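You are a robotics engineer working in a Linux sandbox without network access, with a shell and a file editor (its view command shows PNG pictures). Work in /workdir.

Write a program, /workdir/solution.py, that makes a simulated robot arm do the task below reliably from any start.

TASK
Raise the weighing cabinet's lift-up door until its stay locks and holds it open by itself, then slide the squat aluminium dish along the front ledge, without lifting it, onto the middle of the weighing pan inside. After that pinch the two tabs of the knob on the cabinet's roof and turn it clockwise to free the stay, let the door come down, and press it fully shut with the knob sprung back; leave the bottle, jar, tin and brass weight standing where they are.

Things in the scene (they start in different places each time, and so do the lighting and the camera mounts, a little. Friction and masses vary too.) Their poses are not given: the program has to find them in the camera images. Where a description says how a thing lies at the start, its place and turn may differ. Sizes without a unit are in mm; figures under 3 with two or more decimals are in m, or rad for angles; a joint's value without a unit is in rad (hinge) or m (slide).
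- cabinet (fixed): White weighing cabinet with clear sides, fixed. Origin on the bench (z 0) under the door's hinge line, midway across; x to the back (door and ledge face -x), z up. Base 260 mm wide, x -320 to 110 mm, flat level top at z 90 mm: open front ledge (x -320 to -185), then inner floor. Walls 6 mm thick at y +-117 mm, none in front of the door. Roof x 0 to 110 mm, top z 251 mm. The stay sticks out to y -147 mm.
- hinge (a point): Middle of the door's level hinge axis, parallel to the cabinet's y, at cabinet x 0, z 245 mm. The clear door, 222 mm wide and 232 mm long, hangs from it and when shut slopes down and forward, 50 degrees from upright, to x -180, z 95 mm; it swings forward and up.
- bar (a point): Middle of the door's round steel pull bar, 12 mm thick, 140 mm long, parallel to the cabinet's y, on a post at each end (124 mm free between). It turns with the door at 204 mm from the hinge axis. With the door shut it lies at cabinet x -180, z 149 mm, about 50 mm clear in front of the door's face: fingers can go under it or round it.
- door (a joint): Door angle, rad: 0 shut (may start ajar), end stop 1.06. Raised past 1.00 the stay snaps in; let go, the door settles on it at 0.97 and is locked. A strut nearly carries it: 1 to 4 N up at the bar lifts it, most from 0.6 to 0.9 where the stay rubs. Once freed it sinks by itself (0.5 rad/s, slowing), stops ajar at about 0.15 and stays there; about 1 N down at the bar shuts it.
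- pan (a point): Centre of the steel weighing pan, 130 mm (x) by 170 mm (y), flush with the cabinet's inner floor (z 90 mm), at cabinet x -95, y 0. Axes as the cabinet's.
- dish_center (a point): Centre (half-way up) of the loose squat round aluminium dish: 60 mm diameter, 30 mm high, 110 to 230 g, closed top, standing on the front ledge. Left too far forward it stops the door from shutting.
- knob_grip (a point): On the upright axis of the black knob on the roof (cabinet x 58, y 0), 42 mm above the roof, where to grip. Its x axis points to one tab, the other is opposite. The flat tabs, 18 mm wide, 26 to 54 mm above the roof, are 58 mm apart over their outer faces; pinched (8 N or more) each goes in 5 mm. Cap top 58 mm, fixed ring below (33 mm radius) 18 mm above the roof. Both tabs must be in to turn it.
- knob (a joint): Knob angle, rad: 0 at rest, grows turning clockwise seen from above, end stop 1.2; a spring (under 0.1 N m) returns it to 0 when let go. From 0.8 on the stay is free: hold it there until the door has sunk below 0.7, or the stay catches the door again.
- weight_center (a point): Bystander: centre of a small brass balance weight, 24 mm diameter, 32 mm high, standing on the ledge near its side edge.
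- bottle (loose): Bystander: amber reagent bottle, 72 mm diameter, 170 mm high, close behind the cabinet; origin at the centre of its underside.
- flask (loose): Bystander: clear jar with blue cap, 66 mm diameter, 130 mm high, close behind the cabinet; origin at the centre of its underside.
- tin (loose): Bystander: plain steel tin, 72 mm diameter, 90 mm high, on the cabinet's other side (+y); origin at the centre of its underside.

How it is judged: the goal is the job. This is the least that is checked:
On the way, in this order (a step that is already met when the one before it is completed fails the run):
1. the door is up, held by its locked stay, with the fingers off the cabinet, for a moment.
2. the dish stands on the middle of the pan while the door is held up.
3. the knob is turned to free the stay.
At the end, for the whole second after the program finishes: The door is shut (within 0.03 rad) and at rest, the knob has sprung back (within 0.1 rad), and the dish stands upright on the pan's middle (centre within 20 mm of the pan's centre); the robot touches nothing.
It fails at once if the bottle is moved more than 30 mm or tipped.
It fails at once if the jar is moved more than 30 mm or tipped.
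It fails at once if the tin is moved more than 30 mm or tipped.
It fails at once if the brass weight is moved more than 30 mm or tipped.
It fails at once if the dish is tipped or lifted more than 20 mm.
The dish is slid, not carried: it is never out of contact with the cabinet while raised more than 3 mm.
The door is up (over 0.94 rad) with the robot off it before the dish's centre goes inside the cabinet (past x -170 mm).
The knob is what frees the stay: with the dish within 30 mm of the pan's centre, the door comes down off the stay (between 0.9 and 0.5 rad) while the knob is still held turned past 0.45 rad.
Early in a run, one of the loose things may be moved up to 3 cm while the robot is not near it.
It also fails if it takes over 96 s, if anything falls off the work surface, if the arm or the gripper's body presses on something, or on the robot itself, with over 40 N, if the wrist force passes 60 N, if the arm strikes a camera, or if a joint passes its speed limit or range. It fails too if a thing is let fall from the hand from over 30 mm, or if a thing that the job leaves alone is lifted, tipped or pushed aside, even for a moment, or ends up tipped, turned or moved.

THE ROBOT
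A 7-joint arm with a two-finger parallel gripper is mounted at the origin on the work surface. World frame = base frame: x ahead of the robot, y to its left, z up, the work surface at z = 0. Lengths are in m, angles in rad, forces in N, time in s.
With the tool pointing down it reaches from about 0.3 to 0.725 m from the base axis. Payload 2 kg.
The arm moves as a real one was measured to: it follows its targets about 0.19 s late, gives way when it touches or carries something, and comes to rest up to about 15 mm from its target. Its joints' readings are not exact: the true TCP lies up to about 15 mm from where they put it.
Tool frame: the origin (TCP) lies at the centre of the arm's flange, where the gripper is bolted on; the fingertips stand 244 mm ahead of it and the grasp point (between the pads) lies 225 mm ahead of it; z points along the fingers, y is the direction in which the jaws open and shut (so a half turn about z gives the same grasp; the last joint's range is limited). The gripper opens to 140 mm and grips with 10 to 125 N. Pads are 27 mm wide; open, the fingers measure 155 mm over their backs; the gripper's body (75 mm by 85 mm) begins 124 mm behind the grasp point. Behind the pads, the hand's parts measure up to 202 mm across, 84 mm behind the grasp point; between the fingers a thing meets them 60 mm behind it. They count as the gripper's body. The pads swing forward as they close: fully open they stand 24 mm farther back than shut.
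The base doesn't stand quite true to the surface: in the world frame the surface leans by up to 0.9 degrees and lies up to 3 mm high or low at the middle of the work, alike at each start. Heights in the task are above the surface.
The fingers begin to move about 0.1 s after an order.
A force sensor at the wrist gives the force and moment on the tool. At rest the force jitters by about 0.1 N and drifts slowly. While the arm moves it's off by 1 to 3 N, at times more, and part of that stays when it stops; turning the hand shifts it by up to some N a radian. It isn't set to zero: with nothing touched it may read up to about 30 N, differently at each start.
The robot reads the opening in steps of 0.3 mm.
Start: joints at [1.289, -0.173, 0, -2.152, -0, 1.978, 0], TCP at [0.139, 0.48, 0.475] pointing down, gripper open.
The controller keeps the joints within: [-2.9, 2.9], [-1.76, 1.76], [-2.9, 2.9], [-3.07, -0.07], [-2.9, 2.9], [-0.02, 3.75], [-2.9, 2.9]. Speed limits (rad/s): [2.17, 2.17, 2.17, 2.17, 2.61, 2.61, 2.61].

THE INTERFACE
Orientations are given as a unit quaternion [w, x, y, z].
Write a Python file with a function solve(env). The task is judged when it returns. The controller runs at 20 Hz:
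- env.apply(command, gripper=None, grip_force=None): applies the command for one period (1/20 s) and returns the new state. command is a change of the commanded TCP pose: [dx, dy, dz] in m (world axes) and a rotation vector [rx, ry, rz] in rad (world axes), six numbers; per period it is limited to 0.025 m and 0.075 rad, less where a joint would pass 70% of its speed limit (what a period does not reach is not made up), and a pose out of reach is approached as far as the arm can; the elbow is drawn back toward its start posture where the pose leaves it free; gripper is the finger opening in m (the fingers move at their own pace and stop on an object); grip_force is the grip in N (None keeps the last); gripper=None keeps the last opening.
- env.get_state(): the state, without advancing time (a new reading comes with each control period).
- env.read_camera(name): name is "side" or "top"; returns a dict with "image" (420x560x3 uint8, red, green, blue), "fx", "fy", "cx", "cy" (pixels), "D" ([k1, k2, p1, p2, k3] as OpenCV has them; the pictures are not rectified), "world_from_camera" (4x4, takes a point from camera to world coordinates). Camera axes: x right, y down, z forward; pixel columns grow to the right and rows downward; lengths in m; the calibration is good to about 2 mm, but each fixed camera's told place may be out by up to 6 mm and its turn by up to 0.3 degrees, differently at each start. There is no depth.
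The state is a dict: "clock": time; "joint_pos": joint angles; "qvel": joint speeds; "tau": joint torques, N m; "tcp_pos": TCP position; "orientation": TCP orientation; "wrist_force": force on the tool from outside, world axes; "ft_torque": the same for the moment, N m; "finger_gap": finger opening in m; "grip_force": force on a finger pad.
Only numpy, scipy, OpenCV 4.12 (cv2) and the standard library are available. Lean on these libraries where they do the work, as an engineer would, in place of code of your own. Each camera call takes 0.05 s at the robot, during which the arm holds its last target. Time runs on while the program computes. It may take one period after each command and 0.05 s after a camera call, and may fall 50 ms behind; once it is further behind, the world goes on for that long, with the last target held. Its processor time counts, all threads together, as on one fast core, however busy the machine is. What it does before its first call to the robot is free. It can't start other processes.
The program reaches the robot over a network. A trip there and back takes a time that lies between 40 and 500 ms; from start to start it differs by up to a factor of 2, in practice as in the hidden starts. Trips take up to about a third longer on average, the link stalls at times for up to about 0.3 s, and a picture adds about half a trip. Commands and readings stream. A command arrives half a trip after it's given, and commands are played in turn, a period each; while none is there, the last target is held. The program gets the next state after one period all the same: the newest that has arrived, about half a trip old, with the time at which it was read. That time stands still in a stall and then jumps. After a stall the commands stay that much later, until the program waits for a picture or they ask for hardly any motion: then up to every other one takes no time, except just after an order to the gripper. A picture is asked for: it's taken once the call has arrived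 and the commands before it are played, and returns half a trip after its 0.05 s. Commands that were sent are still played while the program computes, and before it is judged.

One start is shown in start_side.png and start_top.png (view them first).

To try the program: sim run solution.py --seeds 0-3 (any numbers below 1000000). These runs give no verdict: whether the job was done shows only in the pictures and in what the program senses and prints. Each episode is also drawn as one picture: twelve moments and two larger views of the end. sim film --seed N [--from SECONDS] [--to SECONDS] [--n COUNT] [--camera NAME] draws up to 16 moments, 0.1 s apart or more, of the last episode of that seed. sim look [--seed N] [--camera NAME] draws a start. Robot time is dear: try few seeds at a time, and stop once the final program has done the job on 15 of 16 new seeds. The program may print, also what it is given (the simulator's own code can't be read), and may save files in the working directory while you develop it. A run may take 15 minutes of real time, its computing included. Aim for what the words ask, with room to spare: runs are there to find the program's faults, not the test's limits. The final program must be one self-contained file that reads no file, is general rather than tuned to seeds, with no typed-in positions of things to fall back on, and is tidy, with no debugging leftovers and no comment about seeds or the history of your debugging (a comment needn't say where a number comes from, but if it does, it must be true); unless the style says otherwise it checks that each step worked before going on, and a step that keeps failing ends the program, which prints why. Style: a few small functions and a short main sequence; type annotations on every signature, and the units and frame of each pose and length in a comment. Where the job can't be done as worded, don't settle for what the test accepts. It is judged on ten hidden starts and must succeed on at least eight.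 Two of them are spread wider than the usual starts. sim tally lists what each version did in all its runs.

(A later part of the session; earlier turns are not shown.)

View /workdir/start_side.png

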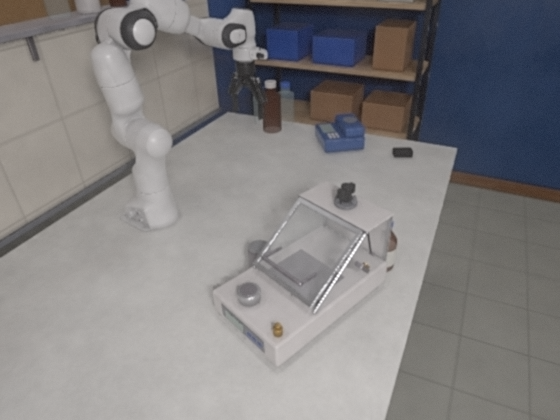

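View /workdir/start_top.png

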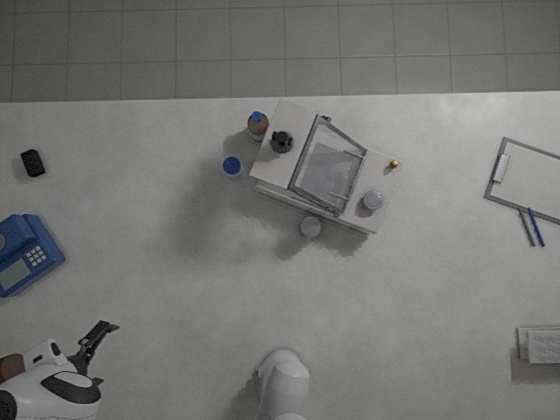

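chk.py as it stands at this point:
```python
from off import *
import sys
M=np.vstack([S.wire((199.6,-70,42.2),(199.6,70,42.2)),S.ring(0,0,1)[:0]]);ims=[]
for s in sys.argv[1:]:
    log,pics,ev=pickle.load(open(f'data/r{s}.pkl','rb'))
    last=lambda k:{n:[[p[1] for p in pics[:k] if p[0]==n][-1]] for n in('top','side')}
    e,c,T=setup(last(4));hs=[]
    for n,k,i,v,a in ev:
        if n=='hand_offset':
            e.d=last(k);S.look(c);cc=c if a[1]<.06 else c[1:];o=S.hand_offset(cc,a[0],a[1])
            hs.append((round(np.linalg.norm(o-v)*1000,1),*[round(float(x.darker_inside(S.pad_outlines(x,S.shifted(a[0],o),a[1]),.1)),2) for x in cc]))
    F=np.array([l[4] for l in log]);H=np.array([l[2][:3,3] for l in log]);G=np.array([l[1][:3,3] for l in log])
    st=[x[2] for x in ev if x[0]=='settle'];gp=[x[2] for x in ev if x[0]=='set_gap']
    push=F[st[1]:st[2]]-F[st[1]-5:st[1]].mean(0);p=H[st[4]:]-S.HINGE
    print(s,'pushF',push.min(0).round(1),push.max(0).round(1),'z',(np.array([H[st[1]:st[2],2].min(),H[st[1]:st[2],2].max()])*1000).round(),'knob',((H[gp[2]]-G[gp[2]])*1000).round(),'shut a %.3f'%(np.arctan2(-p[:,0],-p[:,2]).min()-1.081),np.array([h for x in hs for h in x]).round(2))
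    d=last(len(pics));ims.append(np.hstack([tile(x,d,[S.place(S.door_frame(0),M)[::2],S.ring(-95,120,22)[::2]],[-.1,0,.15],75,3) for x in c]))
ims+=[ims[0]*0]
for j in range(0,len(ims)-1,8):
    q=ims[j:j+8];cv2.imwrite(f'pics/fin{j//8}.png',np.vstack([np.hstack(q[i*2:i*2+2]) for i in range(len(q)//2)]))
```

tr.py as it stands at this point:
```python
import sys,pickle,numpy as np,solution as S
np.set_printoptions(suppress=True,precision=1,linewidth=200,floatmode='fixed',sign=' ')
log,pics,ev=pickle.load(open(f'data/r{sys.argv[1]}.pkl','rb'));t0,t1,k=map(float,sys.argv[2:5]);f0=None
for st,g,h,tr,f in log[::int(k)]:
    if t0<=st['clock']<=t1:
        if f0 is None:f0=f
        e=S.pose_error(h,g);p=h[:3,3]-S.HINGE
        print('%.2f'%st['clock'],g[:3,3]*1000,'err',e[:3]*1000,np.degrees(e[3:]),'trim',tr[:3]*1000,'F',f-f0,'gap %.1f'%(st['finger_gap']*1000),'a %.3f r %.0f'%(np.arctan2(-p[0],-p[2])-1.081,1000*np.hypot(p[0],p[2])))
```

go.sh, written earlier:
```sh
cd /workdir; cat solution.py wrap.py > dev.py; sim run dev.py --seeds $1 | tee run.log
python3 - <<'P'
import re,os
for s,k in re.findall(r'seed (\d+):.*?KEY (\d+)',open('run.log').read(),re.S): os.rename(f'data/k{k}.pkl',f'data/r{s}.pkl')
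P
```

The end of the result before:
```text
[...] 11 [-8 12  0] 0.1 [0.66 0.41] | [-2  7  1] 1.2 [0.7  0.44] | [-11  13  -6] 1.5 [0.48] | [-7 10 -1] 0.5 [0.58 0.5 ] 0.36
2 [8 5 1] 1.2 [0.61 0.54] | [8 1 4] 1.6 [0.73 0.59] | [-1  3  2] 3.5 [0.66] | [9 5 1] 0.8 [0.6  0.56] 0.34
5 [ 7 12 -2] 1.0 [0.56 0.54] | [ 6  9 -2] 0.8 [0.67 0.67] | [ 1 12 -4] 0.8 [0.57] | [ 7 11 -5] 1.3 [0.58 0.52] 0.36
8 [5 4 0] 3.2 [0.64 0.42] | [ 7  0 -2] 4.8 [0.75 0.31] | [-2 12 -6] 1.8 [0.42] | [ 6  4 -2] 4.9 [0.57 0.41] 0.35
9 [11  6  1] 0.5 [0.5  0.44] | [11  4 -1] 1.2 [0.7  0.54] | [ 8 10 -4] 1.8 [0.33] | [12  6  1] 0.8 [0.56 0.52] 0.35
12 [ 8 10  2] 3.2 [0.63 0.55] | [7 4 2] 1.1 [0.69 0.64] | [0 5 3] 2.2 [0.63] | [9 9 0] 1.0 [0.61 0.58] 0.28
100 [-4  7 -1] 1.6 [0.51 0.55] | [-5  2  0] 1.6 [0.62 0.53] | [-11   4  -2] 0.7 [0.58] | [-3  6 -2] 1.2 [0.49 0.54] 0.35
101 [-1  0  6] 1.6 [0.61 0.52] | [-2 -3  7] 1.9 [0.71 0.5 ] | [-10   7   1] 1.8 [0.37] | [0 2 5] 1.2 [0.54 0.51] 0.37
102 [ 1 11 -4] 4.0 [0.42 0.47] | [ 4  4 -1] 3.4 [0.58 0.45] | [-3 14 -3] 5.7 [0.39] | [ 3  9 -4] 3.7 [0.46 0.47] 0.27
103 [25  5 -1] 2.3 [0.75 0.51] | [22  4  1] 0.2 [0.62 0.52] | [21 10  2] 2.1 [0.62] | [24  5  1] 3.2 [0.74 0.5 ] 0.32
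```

```bash
cd /workdir; bash go.sh 101,104,105 | grep -v -e hand_offset -e '^    q '; python3 chk.py 101 104 105; python3 tr.py 104 54 62 4 | cut -c1-150; cat solution.py; awk 'length>104' solution.py
```

```text
seed 101: ran (63.75 s, 1.63 s of it while the program computed)
  peaks (forces smoothed over 0.04 s; joint_speed as a share of its limit): {'wrist_N': 12.16, 'joint_speed': 0.42}
  printed:
    cab [0.6368 0.138  0.0008] [-0.0134 -0.0156  0.9998] yaw 1.34
    5.9 door_angle 0.1
    19.3 door_angle 0.96
    19.3 raise_door 
    19.9 find_dish [-0.257  0.059  0.09 ]
    38.4 find_dish [-0.092 -0.001  0.09 ]
    38.4 slide_dish 
    46.6 door_angle 0.27
    51.7 free_stay 
    52.1 door_angle 0.15
    62.3 door_angle -0.03
    62.3 shut_door 
    Done: the dish is on the pan and the door is shut.
    gaps [10.7, 43.9, 43.6, 90.1, 10.4, 43.9] opts [-0.0, 0.15, -0.0, -0.15, -0.0, 0.05, -0.0, 0.15, -0.0]
    KEY 15765
seed 104: ran (61.84 s, 1.8 s of it while the program computed)
  peaks (forces smoothed over 0.04 s; joint_speed as a share of its limit): {'wrist_N': 12.01, 'joint_speed': 0.45}
  printed:
    cab [ 0.6203  0.1327 -0.0033] [-0.0046 -0.0136  0.9999] yaw 1.03
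    6.0 door_angle 0.12
    19.5 door_angle 1.0
    19.5 raise_door 
    20.0 find_dish [-0.249  0.031  0.09 ]
    37.0 find_dish [-0.094  0.001  0.09 ]
    37.0 slide_dish 
    45.1 door_angle 0.24
    50.2 free_stay 
    50.6 door_angle 0.14
    60.4 door_angle 0.0
    60.4 shut_door 
    Done: the dish is on the pan and the door is shut.
    gaps [10.4, 43.9, 43.6, 90.1, 10.7, 43.9] opts [-0.04, 0.15, -0.04, -0.1, -0.04, 0.1, -0.04, 0.15, -0.04]
    KEY 96775
seed 105: ran (66.85 s, 1.6 s of it while the program computed)
  peaks (forces smoothed over 0.04 s; joint_speed as a share of its limit): {'wrist_N': 12.81, 'joint_speed': 0.39}
  printed:
    cab [0.5952 0.0965 0.0027] [-0.0039  0.002   1.    ] yaw 1.28
    5.6 door_angle -0.02
    21.0 door_angle 0.98
    21.0 raise_door 
    21.5 find_dish [-0.27   0.052  0.09 ]
    39.5 find_dish [-0.092  0.001  0.09 ]
    39.5 slide_dish 
    48.3 door_angle 0.26
    53.5 free_stay 
    53.8 door_angle 0.04
    65.5 door_angle 0.01
    65.5 shut_door 
    Done: the dish is on the pan and the door is shut.
    gaps [10.7, 43.9, 43.6, 90.1, 10.4, 43.9] opts [-0.0, 0.15, -0.0, -0.15, -0.0, 0.0, -0.0, 0.15, -0.0]
    KEY 2829
seed 101 drawn, picture: /workdir/pics/film_38_101.png
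seed 104 drawn, picture: /workdir/pics/film_38_104.png
seed 105 drawn, picture: /workdir/pics/film_38_105.png
3 run
101 pushF [-2.9 -1.1 -1.6] [0.7 1.7 3. ] z [116. 123.] knob [-2. -2.  2.] shut a -0.049 [0.   0.69 0.57 0.   0.78 0.58 0.   0.46 0.   0.63 0.61]
104 pushF [-1.4 -0.9 -1.1] [1.  1.1 1.1] z [117. 124.] knob [-2. -2.  2.] shut a -0.026 [0.   0.67 0.62 0.   0.74 0.59 0.   0.62 0.   0.67 0.62]
105 pushF [-1.8 -1.2 -0.8] [0.8 0.8 3.6] z [113. 121.] knob [-7.  1.  4.] shut a -0.065 [0.   0.63 0.55 0.   0.68 0.58 0.   0.61 0.   0.66 0.56]
54.19 [-188.6   -0.4  168.8] err [-3.9  2.5  1.0] [ 1.6 -0.2  0.9] trim [ 0.7 -6.5 -0.1] F [ 0.0  0.0  0.0] gap 43.9 a 0.117 r 207
54.39 [-188.6   -0.4  168.8] err [-0.3  1.3 -1.1] [ 1.6 -0.2  1.0] trim [ 0.7 -6.5 -0.1] F [ 0.3 -1.1 -0.1] gap 43.9 a 0.101 r 204
54.59 [-188.6   -0.4  168.8] err [ 0.7  0.7 -0.5] [ 1.5 -0.2  1.0] trim [ 0.7 -6.5 -0.1] F [ 0.2 -0.8  0.8] gap 31.9 a 0.102 r 203
54.79 [-188.6   -0.4  168.8] err [ 1.6  0.4 -0.2] [ 1.5 -0.4  0.9] trim [ 0.7 -6.5 -0.1] F [ 0.8  0.8  0.3] gap 10.7 a 0.102 r 202
54.99 [-188.6   -0.4  168.8] err [ 1.7  0.4 -0.5] [ 1.4 -0.3  1.0] trim [ 0.7 -6.5 -0.1] F [ 1.0 -0.1  0.0] gap 10.7 a 0.100 r 202
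55.19 [-188.1   -0.4  167.5] err [ 1.2  0.3  0.8] [ 1.4 -0.0  1.0] trim [ 0.7 -6.5 -0.1] F [ 0.5  0.9  0.3] gap 10.7 a 0.100 r 202
55.39 [-186.2   -0.4  162.9] err [-0.5  0.3  5.0] [ 1.4  0.6  1.0] trim [ 0.7 -6.5 -0.1] F [-0.2  1.9  0.6] gap 10.7 a 0.098 r 202
55.59 [-183.4   -0.4  156.7] err [-2.0  0.3  8.0] [ 1.4  1.0  1.0] trim [ 0.7 -6.5 -0.1] F [-1.2  2.4  1.3] gap 10.7 a 0.081 r 202
55.79 [-180.6   -0.4  150.9] err [-2.5  0.4  8.5] [ 1.5  0.9  1.1] trim [ 0.7 -6.5 -0.1] F [-1.0  2.0  1.6] gap 10.7 a 0.052 r 202
55.99 [-178.6   -0.4  147.2] err [-1.8  0.5  6.6] [ 1.5  0.5  1.1] trim [ 0.7 -6.5 -0.1] F [-1.0  3.0  1.9] gap 10.7 a 0.022 r 202
56.19 [-177.4   -0.4  144.8] err [-0.8  0.5  4.6] [ 1.5 -0.1  1.1] trim [ 0.7 -6.5 -0.1] F [-0.9  3.0  1.9] gap 10.7 a -0.003 r 202
56.39 [-175.5   -0.4  141.3] err [-1.5  0.6  6.0] [ 1.4 -0.4  1.1] trim [ 0.7 -6.5 -0.1] F [-1.8  2.4  1.4] gap 10.7 a -0.014 r 202
56.59 [-173.6   -0.4  137.8] err [-2.5  0.6  8.0] [ 1.4 -0.6  1.1] trim [ 0.7 -6.5 -0.1] F [-3.6  4.9  4.4] gap 10.7 a -0.023 r 202
56.79 [-172.3   -0.4  135.4] err [-3.6  0.6 10.1] [ 1.3 -0.8  1.1] trim [ 0.7 -6.5 -0.1] F [-5.6  5.5  6.5] gap 10.7 a -0.025 r 202
56.99 [-174.8   -0.4  140.0] err [-1.1  0.6  5.4] [ 1.2 -0.9  1.0] trim [ 0.7 -6.5 -0.1] F [-6.2  6.6  7.9] gap 10.7 a -0.026 r 202
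57.19 [-177.2   -0.4  144.6] err [ 1.3  0.6  0.8] [ 1.2 -0.9  1.0] trim [ 0.7 -6.5 -0.1] F [-4.9  6.6  8.1] gap 10.7 a -0.025 r 202
57.39 [-177.4   -0.4  144.8] err [ 1.3  0.5  0.7] [ 1.2 -0.9  1.0] trim [ 0.7 -6.5 -0.1] F [-4.5  7.7  6.8] gap 11.7 a -0.024 r 202
57.59 [-177.4   -0.4  144.8] err [ 0.2 -0.8  0.5] [ 1.1 -0.8  0.9] trim [ 0.7 -6.5 -0.1] F [-0.3 -0.7 -0.2] gap 43.9 a -0.022 r 203
57.79 [-177.4   -0.4  144.8] err [ 1.6 -0.6  1.0] [ 1.0 -0.8  1.0] trim [ 0.7 -6.5 -0.1] F [ 0.1 -0.7  0.3] gap 43.9 a -0.024 r 202
57.99 [-178.7   -0.1  146.8] err [ 3.1 -0.9 -1.0] [ 1.0 -0.7  1.1] trim [ 0.7 -6.5 -0.1] F [ 0.1 -0.6  0.2] gap 43.9 a -0.024 r 202
58.19 [-187.8    2.3  159.5] err [ 11.6  -3.7 -13.5] [ 1.0 -0.7  1.0] trim [ 0.7 -6.5 -0.1] F [ 0.5 -0.5 -0.2] gap 43.9 a -0.022 r 202
58.39 [-200.8    5.7  177.7] err [ 19.2 -11.2 -29.5] [ 0.5 -0.5  0.8] trim [ 0.7 -6.5 -0.1] F [ 0.7 -1.5 -0.6] gap 43.9 a 0.000 r 206
58.59 [-212.5    8.7  194.1] err [ 19.2 -17.8 -33.5] [-0.0 -0.0  0.7] trim [ 0.7 -6.5 -0.1] F [ 0.8 -0.0 -0.6] gap 43.9 a 0.078 r 211
58.79 [-217.6   10.0  201.2] err [ 12.8 -19.4 -19.5] [-0.3 -0.3  0.7] trim [ 0.7 -6.5 -0.1] F [-0.0 -1.4  0.3] gap 43.9 a 0.190 r 214
58.99 [-224.2   14.8  217.9] err [ 11.3 -23.8 -20.7] [-0.7 -1.5  0.5] trim [ 0.7 -6.5 -0.1] F [-0.2 -0.2  0.4] gap 43.9 a 0.269 r 218
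59.19 [-240.6   26.7  259.4] err [ 22.9 -31.5 -55.3] [-0.6 -3.3  0.7] trim [ 0.7 -6.5 -0.1] F [ 0.6 -0.3 -1.1] gap 43.9 a 0.304 r 221
59.39 [-261.5   42.0  312.4] err [ 32.2 -35.5 -82.0] [ 0.0 -4.7  1.0] trim [ 0.7 -6.5 -0.1] F [ 0.9 -1.1 -0.6] gap 43.9 a 0.426 r 230
59.59 [-281.7   56.7  363.7] err [ 34.7 -36.3 -78.7] [ 0.0 -5.6  1.3] trim [ 0.7 -6.5 -0.1] F [ 2.0  0.0  0.3] gap 43.9 a 0.650 r 250
59.79 [-296.2   67.2  400.3] err [ 28.4 -29.0 -56.2] [-0.3 -5.1  1.4] trim [ 0.7 -6.5 -0.1] F [-1.6  0.7  1.8] gap 43.9 a 0.844 r 285
59.99 [-300.0   70.0  410.0] err [ 15.0 -17.0 -20.5] [-0.5 -3.2  1.3] trim [ 0.7 -6.5 -0.1] F [ 0.2 -0.3  1.7] gap 43.9 a 0.959 r 320
"""Open the weighing cabinet, slide the dish onto the pan, free the stay and shut the door.

Lengths are in m, angles in rad, forces in N and times in s, unless a comment says mm or px.
Frames: "world" is the robot's base; "cabinet" has its origin on the bench under the hinge, x to
the back, z up; "door" has its origin on the hinge, x down the pane, z out of its face; "tool" is
the flange, z along the fingers, y along the jaws. A pose is a 4x4 matrix. A hand pose has the
tool's axes and its origin at the grasp point.
"""
from typing import Any, Callable

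import cv2
import numpy as np
from scipy.ndimage import gaussian_filter1d, map_coordinates
from scipy.optimize import minimize
from scipy.spatial.transform import Rotation

Array = np.ndarray

TRIES = 2

# The cabinet (m, cabinet frame) and its joints (rad).
HINGE = np.array([0.0, 0.0, 0.245])
PAN = np.array([-0.095, 0.0, 0.090])
KNOB = np.array([0.058, 0.0, 0.299])    # grasp point that keeps the fingertips above the ring
BAR = np.array([0.1996, 0.0, 0.0422])   # m, door frame
DOOR_SLOPE, DOOR_HELD, DOOR_STOP = np.radians(50), 0.97, 1.06
KNOB_TURN = 1.05

# The robot.
PERIOD = 0.05                           # s
GRASP, TIP = 0.225, 0.244               # m along tool z: grasp point, shut fingertips
SHOULDER = np.array([0.0, 0.0, 0.333])  # m, world
WRIST_BACK, WRIST_SIDE = 0.332, 0.088   # m: wrist centre behind the grasp point, and off tool z
EASY_SPAN = 0.665                       # m, shoulder to wrist with the elbow still well bent
EASY_RADIUS = 0.34                      # m, base axis to wrist with the arm not yet folded up
BUMP = 25.0                             # N of unexpected force that stops a move
END_STOP = 8.0                          # N that tell of the door's end stop
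BAR_GAP, KNOB_GAP = 0.044, 0.090        # m between the pads, on the way in and out

# Sliding the dish, which rides between the two parted fingertips.
PUSH_TILT = np.radians(54)              # from upright, so that the hand passes under the door
PUSH_GAP = 0.046                        # m between the pads
PUSH_HEIGHT = 0.030                     # m, grasp point above the floor
PUSH_LEAD = 0.040                       # m, level, from the grasp point to the dish's centre


class StepFailed(Exception):
    """A step did not do what it should."""


def require(ok: bool, why: str) -> None:
    if not ok:
        raise StepFailed(why)


# ---------------------------------------------------------------- geometry

def pose(position: Array, turn: Rotation) -> Array:
    """Pose from a position (m) and a rotation given in the same frame."""
    matrix = np.eye(4)
    matrix[:3, :3], matrix[:3, 3] = turn.as_matrix(), position
    return matrix


def place(frame: Array, points: Array) -> Array:
    """Points (m) of a frame, expressed in the frame that its pose is given in."""
    return points @ frame[:3, :3].T + frame[:3, 3]


def shifted(frame: Array, offset: Array) -> Array:
    """The pose moved by an offset (m, in the frame that the pose is given in)."""
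    return pose(offset, Rotation.identity()) @ frame


def pose_error(goal: Array, actual: Array) -> Array:
    """Shift (m) and rotation vector (rad) from one pose to another, in their common frame."""
    turn = Rotation.from_matrix(goal[:3, :3] @ actual[:3, :3].T)
    return np.r_[goal[:3, 3] - actual[:3, 3], turn.as_rotvec()]


def advanced(frame: Array, change: Array) -> Array:
    """The pose after a change of the kind that pose_error returns."""
    turn = Rotation.from_rotvec(change[3:]) * Rotation.from_matrix(frame[:3, :3])
    return pose(frame[:3, 3] + change[:3], turn)


def door_frame(angle: float) -> Array:
    """Pose of the door in the cabinet frame."""
    return pose(HINGE, Rotation.from_euler("ZY", [np.pi, np.pi / 2 - DOOR_SLOPE - angle]))


def grid(*axes: Array) -> Array:
    """All combinations of the values, one to a row."""
    return np.stack(np.meshgrid(*axes), -1).reshape(-1, len(axes))


# ---------------------------------------------------------------- wire models
# A wire model is an (n, 2, 3) array in m: n short pieces of edge, each given by its two ends.

def wire(*corners: tuple[float, float, float]) -> Array:
    """Wire model of a polyline whose corners are in mm."""
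    pieces = []
    for a, b in zip(np.array(corners[:-1]), np.array(corners[1:])):
        length = np.linalg.norm(b - a)
        along = np.arange(4, length - 2, 8)[:, None] + [-0.5, 0.5]
        pieces.append(a + along[..., None] * (b - a) / length)
    return np.vstack(pieces) / 1000


def ring(x: float, z: float, radius: float) -> Array:
    """Wire model of a level circle about (x, 0, z), all in mm."""
    a = np.linspace(0, 2 * np.pi, 28, endpoint=False)[:, None] + [-0.01, 0.01]
    return ([x, 0, z] + radius * np.stack([np.cos(a), np.sin(a), 0 * a], -1)) / 1000


def rectangle(x0: float, x1: float, y: float, z: float) -> Array:
    """Wire model of a level rectangle from x0 to x1 and from -y to y, all in mm."""
    return wire((x0, -y, z), (x1, -y, z), (x1, y, z), (x0, y, z), (x0, -y, z))


ROOF_AND_PAN = np.vstack([rectangle(0, 111, 121, 251), rectangle(-160, -30, 85, 90)])
CABINET_EDGES = {  # cabinet frame: the edges that each camera can see
    "top": np.vstack([ROOF_AND_PAN, ring(58, 261, 34),
                      wire((-190, -130, 87), (-320, -130, 87), (-320, 130, 87), (-100, 130, 87))]),
    "side": np.vstack([ROOF_AND_PAN, wire((-320, -130, 87), (-320, -130, 8)),
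                       wire((110, -130, 87), (-320, -130, 87), (-320, 130, 87), (-190, 130, 87)),
                       wire((-320, 130, 87), (-320, 130, 8), (-320, -130, 8), (110, -130, 8),
                            (110, -130, 87))]),
}
DOOR_EDGES = np.vstack([  # door frame: rim outside and inside, bar, posts
    wire((100, -114, 10), (232, -114, 10), (232, 114, 10), (100, 114, 10)),
    wire((100, -100, 10), (219, -100, 10), (219, 100, 10), (100, 100, 10)),
    wire((200, -70, 42), (200, 70, 42)),
    wire((160, -66, 9), (200, -66, 42)), wire((160, 66, 9), (200, 66, 42))])
# About the centre of the dish's underside: its flat top, its side and its foot.
DISH_TOP, DISH_SIDE, DISH_FOOT = ring(0, 30, 22), ring(0, 15, 30), ring(0, 4, 26)


# ---------------------------------------------------------------- seeing

class Camera:
    """A fixed camera and its latest picture. Points are in the world until it is re-based."""

    def __init__(self, env: Any, name: str) -> None:
        self.env, self.name = env, name
        shot = env.read_camera(name)
        self.lens = np.array([[shot["fx"], 0, shot["cx"]], [0, shot["fy"], shot["cy"]], [0, 0, 1]])
        self.matrix = self.lens.copy()  # px; takes up the correction that find_cabinet finds
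        self.pose = np.array(shot["world_from_camera"], float)

    def look(self) -> None:
        """Take a picture; keep its rectified log brightness and the gradient of that (per px)."""
        shot = self.env.read_camera(self.name)
        shade = np.log(shot["image"].max(axis=2).astype(np.float32) + 10)
        self.shade = cv2.undistort(shade, self.lens, np.array(shot["D"], float))
        smooth = cv2.GaussianBlur(self.shade, (0, 0), 0.6)
        self.slopes = [cv2.Sobel(smooth, -1, dx, 1 - dx, scale=1 / 8) for dx in (1, 0)]

    def project(self, points: Array) -> Array:
        """Pixels of points (m)."""
        projection = self.matrix @ np.linalg.inv(self.pose)[:3]
        pixels = cv2.perspectiveTransform(points.reshape(1, -1, 3), projection)
        return pixels.reshape(*points.shape[:-1], 2)

    def at_height(self, pixels: Array, z: float) -> Array:
        """Points (m) at height z that are seen at the pixels."""
        rays = np.c_[pixels, np.ones(len(pixels))] @ (self.pose[:3, :3] @ np.linalg.inv(self.matrix)).T
        return self.pose[:3, 3] + rays * (z - self.pose[2, 3]) / rays[:, 2:]

    def gradient(self, pieces: Array, faint: float) -> tuple[Array, Array]:
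        """Gradient across and along pieces of edge (px), near unit length unless below `faint`."""
        middle, way = pieces.mean(axis=-2), pieces[..., 1, :] - pieces[..., 0, :]
        u, v = np.moveaxis(way / np.linalg.norm(way, axis=-1, keepdims=True), -1, 0)
        gu, gv = (map_coordinates(s, [middle[..., 1], middle[..., 0]], order=1) for s in self.slopes)
< truncated lines 266-356 >
...from fresh pictures."""
    def score(spots: Array) -> Array:
        spots = spots[:, None, None]
        return (top.match(DISH_TOP + spots) + top.match(DISH_SIDE + spots)
                + side.match(DISH_TOP + spots) + side.darker_inside(side.project(DISH_TOP + spots))
                - side.darker_inside(side.project(near_foot + spots)))

    look(cameras)
    top, side = cameras
    near_foot = DISH_FOOT[DISH_FOOT[:, 0, :2] @ (side.pose[:2, 3] - PAN[:2]) > 0]
    spots = grid(np.arange(-0.315, -0.04, 0.003), np.arange(-0.115, 0.115, 0.003), PAN[2:])
    nudge = np.arange(-0.003, 0.0031, 0.001)
    spots = spots[score(spots).argmax()] + grid(nudge, nudge, np.zeros(1))
    scores = score(spots)
    require(scores.max() > 1.3, "the dish was not found in the pictures")
    return spots[scores.argmax()]


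def pad_outlines(camera: Camera, hand: Array, gap: float) -> Array:
    """Pieces (px) of the two pads' outline, for a hand pose (cabinet frame) and a gap (m)."""
    tip = TIP - GRASP - 0.024 * (gap / 0.14) ** 2  # m ahead of the grasp point
    corners = grid([gap / 2, gap / 2 + 0.007], [tip, tip - 0.045], [-0.013, 0.013])[:, [2, 0, 1]]
    pads = [camera.project(place(hand, corners * [1, side, 1])).astype(np.float32) for side in (-1, 1)]
    along = np.linspace(0.15, 0.85, 6)[:, None, None] + [[-0.01], [0.01]]
    pieces = []
    for pad, other in (pads, pads[::-1]):
        hull = cv2.convexHull(pad, clockwise=True, returnPoints=False).ravel()
        for a, b in zip(hull, np.roll(hull, -1)):
            if tip in corners[[a, b], 2]:  # the pad's root has no outline
                pieces += [piece for piece in pad[a] + along * (pad[b] - pad[a])
                           if cv2.pointPolygonTest(cv2.convexHull(other), piece[0], True) < -1]
    return np.array(pieces)


def hand_offset(cameras: list[Camera], hand: Array, gap: float) -> Array:
    """Where the dark pads are seen, less where the hand pose puts them (m, cabinet frame)."""
    offsets = grid(*[np.arange(-0.036, 0.0361, 0.0012)] * 3)
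    steps = np.arange(-18, 18.1, 0.5)  # px
    scores = -0.015 * np.sum((offsets / 0.01) ** 2, axis=1)  # small offsets are likelier
    for camera in cameras:
        outlines = pad_outlines(camera, hand, gap) + grid(steps, steps)[:, None, None]
        by_shift = camera.darker_inside(outlines, 0.15).reshape(len(steps), -1)
        shifts = camera.project(hand[:3, 3] + offsets) - camera.project(hand[:3, 3])
        scores += map_coordinates(by_shift, (shifts.T[::-1] - steps[0]) / 0.5, order=1)
    require(scores.max() > 0.15 * len(cameras), "the fingers were not found in the pictures")
    return offsets[scores.argmax()]


# ---------------------------------------------------------------- moving

class Arm:
    """Moves the hand along poses in the cabinet frame, allowing for the arm's errors."""

    def __init__(self, env: Any, cabinet: Array) -> None:
        self.env, self.cabinet = env, cabinet
        self.state = env.get_state()
        self.bias = np.zeros(3)       # m, cabinet frame: hand as seen less hand as read
        self.trim = np.zeros(6)       # m and rad, cabinet frame: makes up for joint friction
        self.flange = self.read_flange()
        self.goal = self.hand()

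    def read_flange(self) -> Array:
        """World pose of the TCP, as read."""
        turn = Rotation.from_quat(self.state["orientation"], scalar_first=True)
        return pose(self.state["tcp_pos"], turn)

    def hand(self) -> Array:
        """Best estimate of the hand pose."""
        flange = np.linalg.inv(self.cabinet) @ self.read_flange()
        return shifted(flange, GRASP * flange[:3, 2] + self.bias)

    def force(self) -> Array:
        """Force on the tool (N, cabinet frame), with the sensor's unknown zero in it."""
        return self.cabinet[:3, :3].T @ self.state["wrist_force"]

    def step(self, goal: Array, gap: float | None = None) -> None:
        """Command a hand pose, and a finger gap (m) if given, for one period."""
        aim = advanced(goal, self.trim)
        flange = self.cabinet @ shifted(aim, -GRASP * aim[:3, 2] - self.bias)
        self.state = self.env.apply(pose_error(flange, self.flange), gripper=gap, grip_force=30.0)
        self.goal, self.flange = goal, flange

    def wait(self, duration: float) -> None:
        for _ in range(round(duration / PERIOD)):
            self.step(self.goal)

    def set_gap(self, gap: float) -> float:
        """Order a finger gap (m) and return the gap at which the fingers come to rest."""
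        gaps = []
        while len(gaps) < 12 or (np.ptp(gaps[-7:]) > 0.0005 and len(gaps) < 60):
            self.step(self.goal, None if gaps else gap)
            gaps.append(self.state["finger_gap"])
        return gaps[-1]

    def follow(self, path: Callable[[float], Array], duration: float, straight: bool = False) -> None:
        """Ease along path(0..1); after a bump, go back. On a straight path, steer out side error."""
        zero, way = self.force(), path(1.0)[:3, 3] - path(0.0)[:3, 3]
        times = np.linspace(0, 1, round(duration / PERIOD) + 1)
        goals = [path(t * t * (3 - 2 * t)) for t in times]
        for count, goal in enumerate(goals[1:], 1):
            if straight:
                error = pose_error(self.goal, self.hand())[:3]
                self.correct(np.r_[error - way * (error @ way) / (way @ way), 0, 0, 0])
            self.step(goal)
            if np.linalg.norm(self.force() - zero) > BUMP:
                for passed in reversed(goals[:count]):
                    self.step(passed)
                raise StepFailed("the hand ran into something")

    def correct(self, error: Array) -> None:
        """One period of integral action on a pose error (m and rad, cabinet frame)."""
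        limit = np.repeat([0.03, 0.1], 3)
        self.trim = np.clip(self.trim + 0.09 * error, -limit, limit)

    def move(self, goal: Array, speed: float = 0.2, straight: bool = False) -> None:
        """Go to a hand pose along a line, at a mean speed in m/s."""
        start, change = self.goal, pose_error(goal, self.goal)
        duration = max(np.linalg.norm(change[:3]) / speed, np.linalg.norm(change[3:]) / 0.7, 0.5)
        self.follow(lambda t: advanced(start, t * change), duration, straight)

    def settle(self) -> None:
        """Let the free hand arrive, then work off what is left of its error."""
        self.wait(0.35)
        for _ in range(30):
            error = pose_error(self.goal, self.hand())
            if np.linalg.norm(error[:3]) < 0.002:
                break
            self.correct(error)
            self.step(self.goal)
        require(np.linalg.norm(error[:3]) < 0.008, "the hand did not reach its place")

    def calibrate(self, cameras: list[Camera]) -> None:
        """Take pictures and correct the bias by where the fingers are in them."""
        self.wait(0.5)
        look(cameras)
        self.state = self.env.get_state()
        offset = hand_offset(cameras, self.hand(), self.state["finger_gap"])
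        self.bias += offset
        self.goal = shifted(self.goal, offset)

    def strain(self, hand: Array) -> float:
        """By how much (m) a hand pose puts the wrist too far from the base or too near it."""
        world = self.cabinet @ hand
        wrist = place(world, np.array([0, 0, -WRIST_BACK]))
        x, y, z = world[:3, :3].T @ (SHOULDER - wrist)
        span = np.hypot(np.hypot(x, y) - WRIST_SIDE, z)
        return max(0.0, span - EASY_SPAN, EASY_RADIUS - np.hypot(*wrist[:2]))

    def easiest(self, options: Array, best: float, poses: Callable[[float], list[Array]]) -> float:
        """Of the options whose hand poses strain the arm least, the one nearest to `best`."""
        return min(options, key=lambda o: (max(map(self.strain, poses(o))), abs(o - best)))


def pinch_pose(point: Array, tilt: float = 0.0, lean: float = 0.0, back: float = 0.0) -> Array:
    """Hand pose `back` m short of a point (m, cabinet frame), jaws square to the hinge.

    From straight down, tilt points the fingers toward +x and lean toward -y.
    """
    turn = Rotation.from_euler("YXZ", [-tilt, np.pi - lean, np.pi / 2])
    return pose(point - turn.apply([0, 0, back]), turn)


def bar_pose(angle: float, lean: float, back: float = 0.0) -> Array:
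    """Hand pose (cabinet frame) for the bar at a door angle; it turns partly with the door."""
    return pinch_pose(place(door_frame(angle), BAR), 0.62 - 0.45 * angle, lean, back - 0.003)


def push_pose(dish: Array, heading: float, back: float = 0.0, up: float = 0.0) -> Array:
    """Hand pose (cabinet frame) at a dish (m, underside), or `back` m behind and `up` m above it."""
    offset = Rotation.from_euler("z", heading).apply([-PUSH_LEAD - back, 0, PUSH_HEIGHT + up])
    return pose(dish + offset, Rotation.from_euler("ZY", [heading, np.pi - PUSH_TILT]))


def knob_pose(angle: float) -> Array:
    """Hand pose (cabinet frame) on the knob's tabs at a knob angle."""
    return advanced(pinch_pose(KNOB), np.r_[0, 0, 0, 0, 0, -angle])


def lookout_pose(inward: float) -> Array:
    """Hand pose (cabinet frame) before and above the raised door, `inward` m toward the robot."""
    return pinch_pose(np.array([-0.30, 0.11 + inward, 0.41]), 0.4, 0.2 + 2 * inward)


# ---------------------------------------------------------------- the job

def stand_clear(arm: Arm) -> None:
    """Go to where the hand is off the cabinet and both cameras see the door."""
    inward = arm.easiest(np.arange(-0.16, 0.2, 0.02), 0.0, lambda o: [lookout_pose(o)])
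    arm.move(lookout_pose(inward))
    arm.wait(0.2)


def swing_to_stop(arm: Arm, lean: float, start: float, stop: float, ease: float) -> None:
    """Swing the held door until its end stop is felt to push back, then ease off by `ease` m."""
    zero = arm.force()
    arm.follow(lambda t: bar_pose(start + t * (stop - start), lean), 0.7 + 3 * abs(stop - start))
    way = door_frame(stop)[:3, :3] @ np.cross(BAR, [0, 1 if stop > 0 else -1, 0])  # cabinet frame
    way /= np.linalg.norm(way)
    for _ in range(55):
        if (zero - arm.force()) @ way > END_STOP:
            arm.move(shifted(arm.goal, -ease * way), 0.04)
            return
        arm.step(shifted(arm.goal, 0.001 * way))
    raise StepFailed("the door's end stop was not felt")


def work_door(arm: Arm, cameras: list[Camera], stop: float, ease: float) -> float:
    """Take the lowered door by its bar to an end stop and let go; returns the angle it stays at."""
    angle = door_angle(cameras)
    require(angle < 0.45, f"the door is not down to begin with (it is at {angle:.2f} rad)")
    angle = max(angle - 0.02, 0.0)  # better to reach too deep than to fall short of the bar
    lean = arm.easiest(np.arange(-0.2, 0.6, 0.05), 0.15,
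                       lambda o: [bar_pose(0.0, o, 0.07), bar_pose(stop, o, 0.07)])
    arm.step(arm.goal, BAR_GAP)
    try:
        arm.move(bar_pose(angle, lean, 0.08))
        arm.calibrate(cameras)
        arm.move(bar_pose(angle, lean), 0.06, straight=True)
        arm.settle()
        require(0.007 < arm.set_gap(0.0) < 0.017, "the fingers did not close on the bar")
        swing_to_stop(arm, lean, angle, stop, ease)
    finally:
        arm.set_gap(BAR_GAP)
        arm.move(shifted(arm.goal, -0.07 * arm.goal[:3, 2]), 0.08)
        stand_clear(arm)
    return door_angle(cameras)


def raise_door(arm: Arm, cameras: list[Camera]) -> None:
    angle = work_door(arm, cameras, DOOR_STOP, ease=0.035)  # lowers it most of the way to the stay
    require(angle > DOOR_HELD - 0.07, f"the door did not stay up (it is at {angle:.2f} rad)")


def slide_dish(arm: Arm, cameras: list[Camera]) -> None:
    dish = find_dish(cameras)           # m, cabinet frame
    back = max(0.035, dish[0] + 0.275)  # m behind it, so as to come down clear of the door's edge
    to_pan = np.arctan2(PAN[1] - dish[1], max(PAN[0] - dish[0], 0.1))
    headings = np.arange(max(to_pan - 0.9, -0.95), min(to_pan + 0.7, 0.3), 0.05)
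    heading = arm.easiest(headings, min(to_pan / 2, 0.0),
                          lambda o: [push_pose(dish, o, back, 0.06), push_pose(PAN, o)])
    above = push_pose(dish, heading, back, 0.06)
    arm.step(arm.goal, PUSH_GAP)
    try:
        arm.move(above)
        arm.calibrate(cameras)
        arm.move(push_pose(dish, heading, back), 0.05, straight=True)
        arm.settle()
        arm.move(push_pose(dish, heading), 0.04, straight=True)
        arm.move(push_pose(PAN, heading), 0.04, straight=True)
        arm.settle()
        arm.move(push_pose(PAN, heading, 0.03, 0.015), 0.06)
    finally:
        arm.move(above, 0.12)
        stand_clear(arm)
    miss = np.linalg.norm(find_dish(cameras) - PAN)
    require(miss < 0.016, f"the dish is {1000 * miss:.0f} mm from the pan's centre")


def hold_until_door_sinks(arm: Arm, side: Camera) -> None:
    for _ in range(8):
        arm.wait(0.8)
        if door_angle([side]) < 0.35:
            return
    raise StepFailed("the door did not come down with the knob turned")


def free_stay(arm: Arm, cameras: list[Camera]) -> None:
    side = cameras[1]  # the arm hides the upright hand from the top camera
    lean = arm.easiest(np.arange(0, 0.5, 0.05), 0.0, lambda o: [pinch_pose(KNOB, 0, o, 0.06)])
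    above = pinch_pose(KNOB, 0, lean, 0.06)
    arm.step(arm.goal, KNOB_GAP)
    try:
        arm.move(above)
        arm.calibrate([side])
        arm.move(knob_pose(0), 0.05, straight=True)
        arm.settle()
        gap = arm.set_gap(0.0)
        require(0.040 < gap < 0.050, f"the knob's tabs did not go in (gap {1000 * gap:.0f} mm)")
        arm.move(knob_pose(KNOB_TURN))
        hold_until_door_sinks(arm, side)
        arm.move(knob_pose(0))
    finally:
        arm.set_gap(KNOB_GAP)
        arm.move(above, 0.07)
        stand_clear(arm)


def shut_door(arm: Arm, cameras: list[Camera]) -> None:
    angle = work_door(arm, cameras, 0.0, ease=0.011)  # still pressing as the fingers open
    require(angle < 0.06, f"the door did not stay shut (it is at {angle:.2f} rad)")


def attempt(step: Callable[..., Any], *arguments: Any) -> Any:
    """Run a step, again if it fails, and give up on the job after TRIES failures."""
    for _ in range(TRIES):
        try:
            return step(*arguments)
        except StepFailed as failure:
            print(f"{step.__name__}: {failure}")
    raise StepFailed(f"{step.__name__} kept failing")


def solve(env: Any) -> None:
    try:
        cameras = [Camera(env, "top"), Camera(env, "side")]
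        arm = Arm(env, attempt(find_cabinet, cameras))
        arm.move(pinch_pose(np.array([-0.05, 0.13, 0.42]), 0.2, 0.2))  # m, cabinet frame: over the roof
        stand_clear(arm)
        attempt(raise_door, arm, cameras)
        attempt(slide_dish, arm, cameras)
        attempt(free_stay, arm, cameras)
        attempt(shut_door, arm, cameras)
        print("Done: the dish is on the pan and the door is shut.")
    except StepFailed as failure:
        print(f"Stopped: {failure}.")
```

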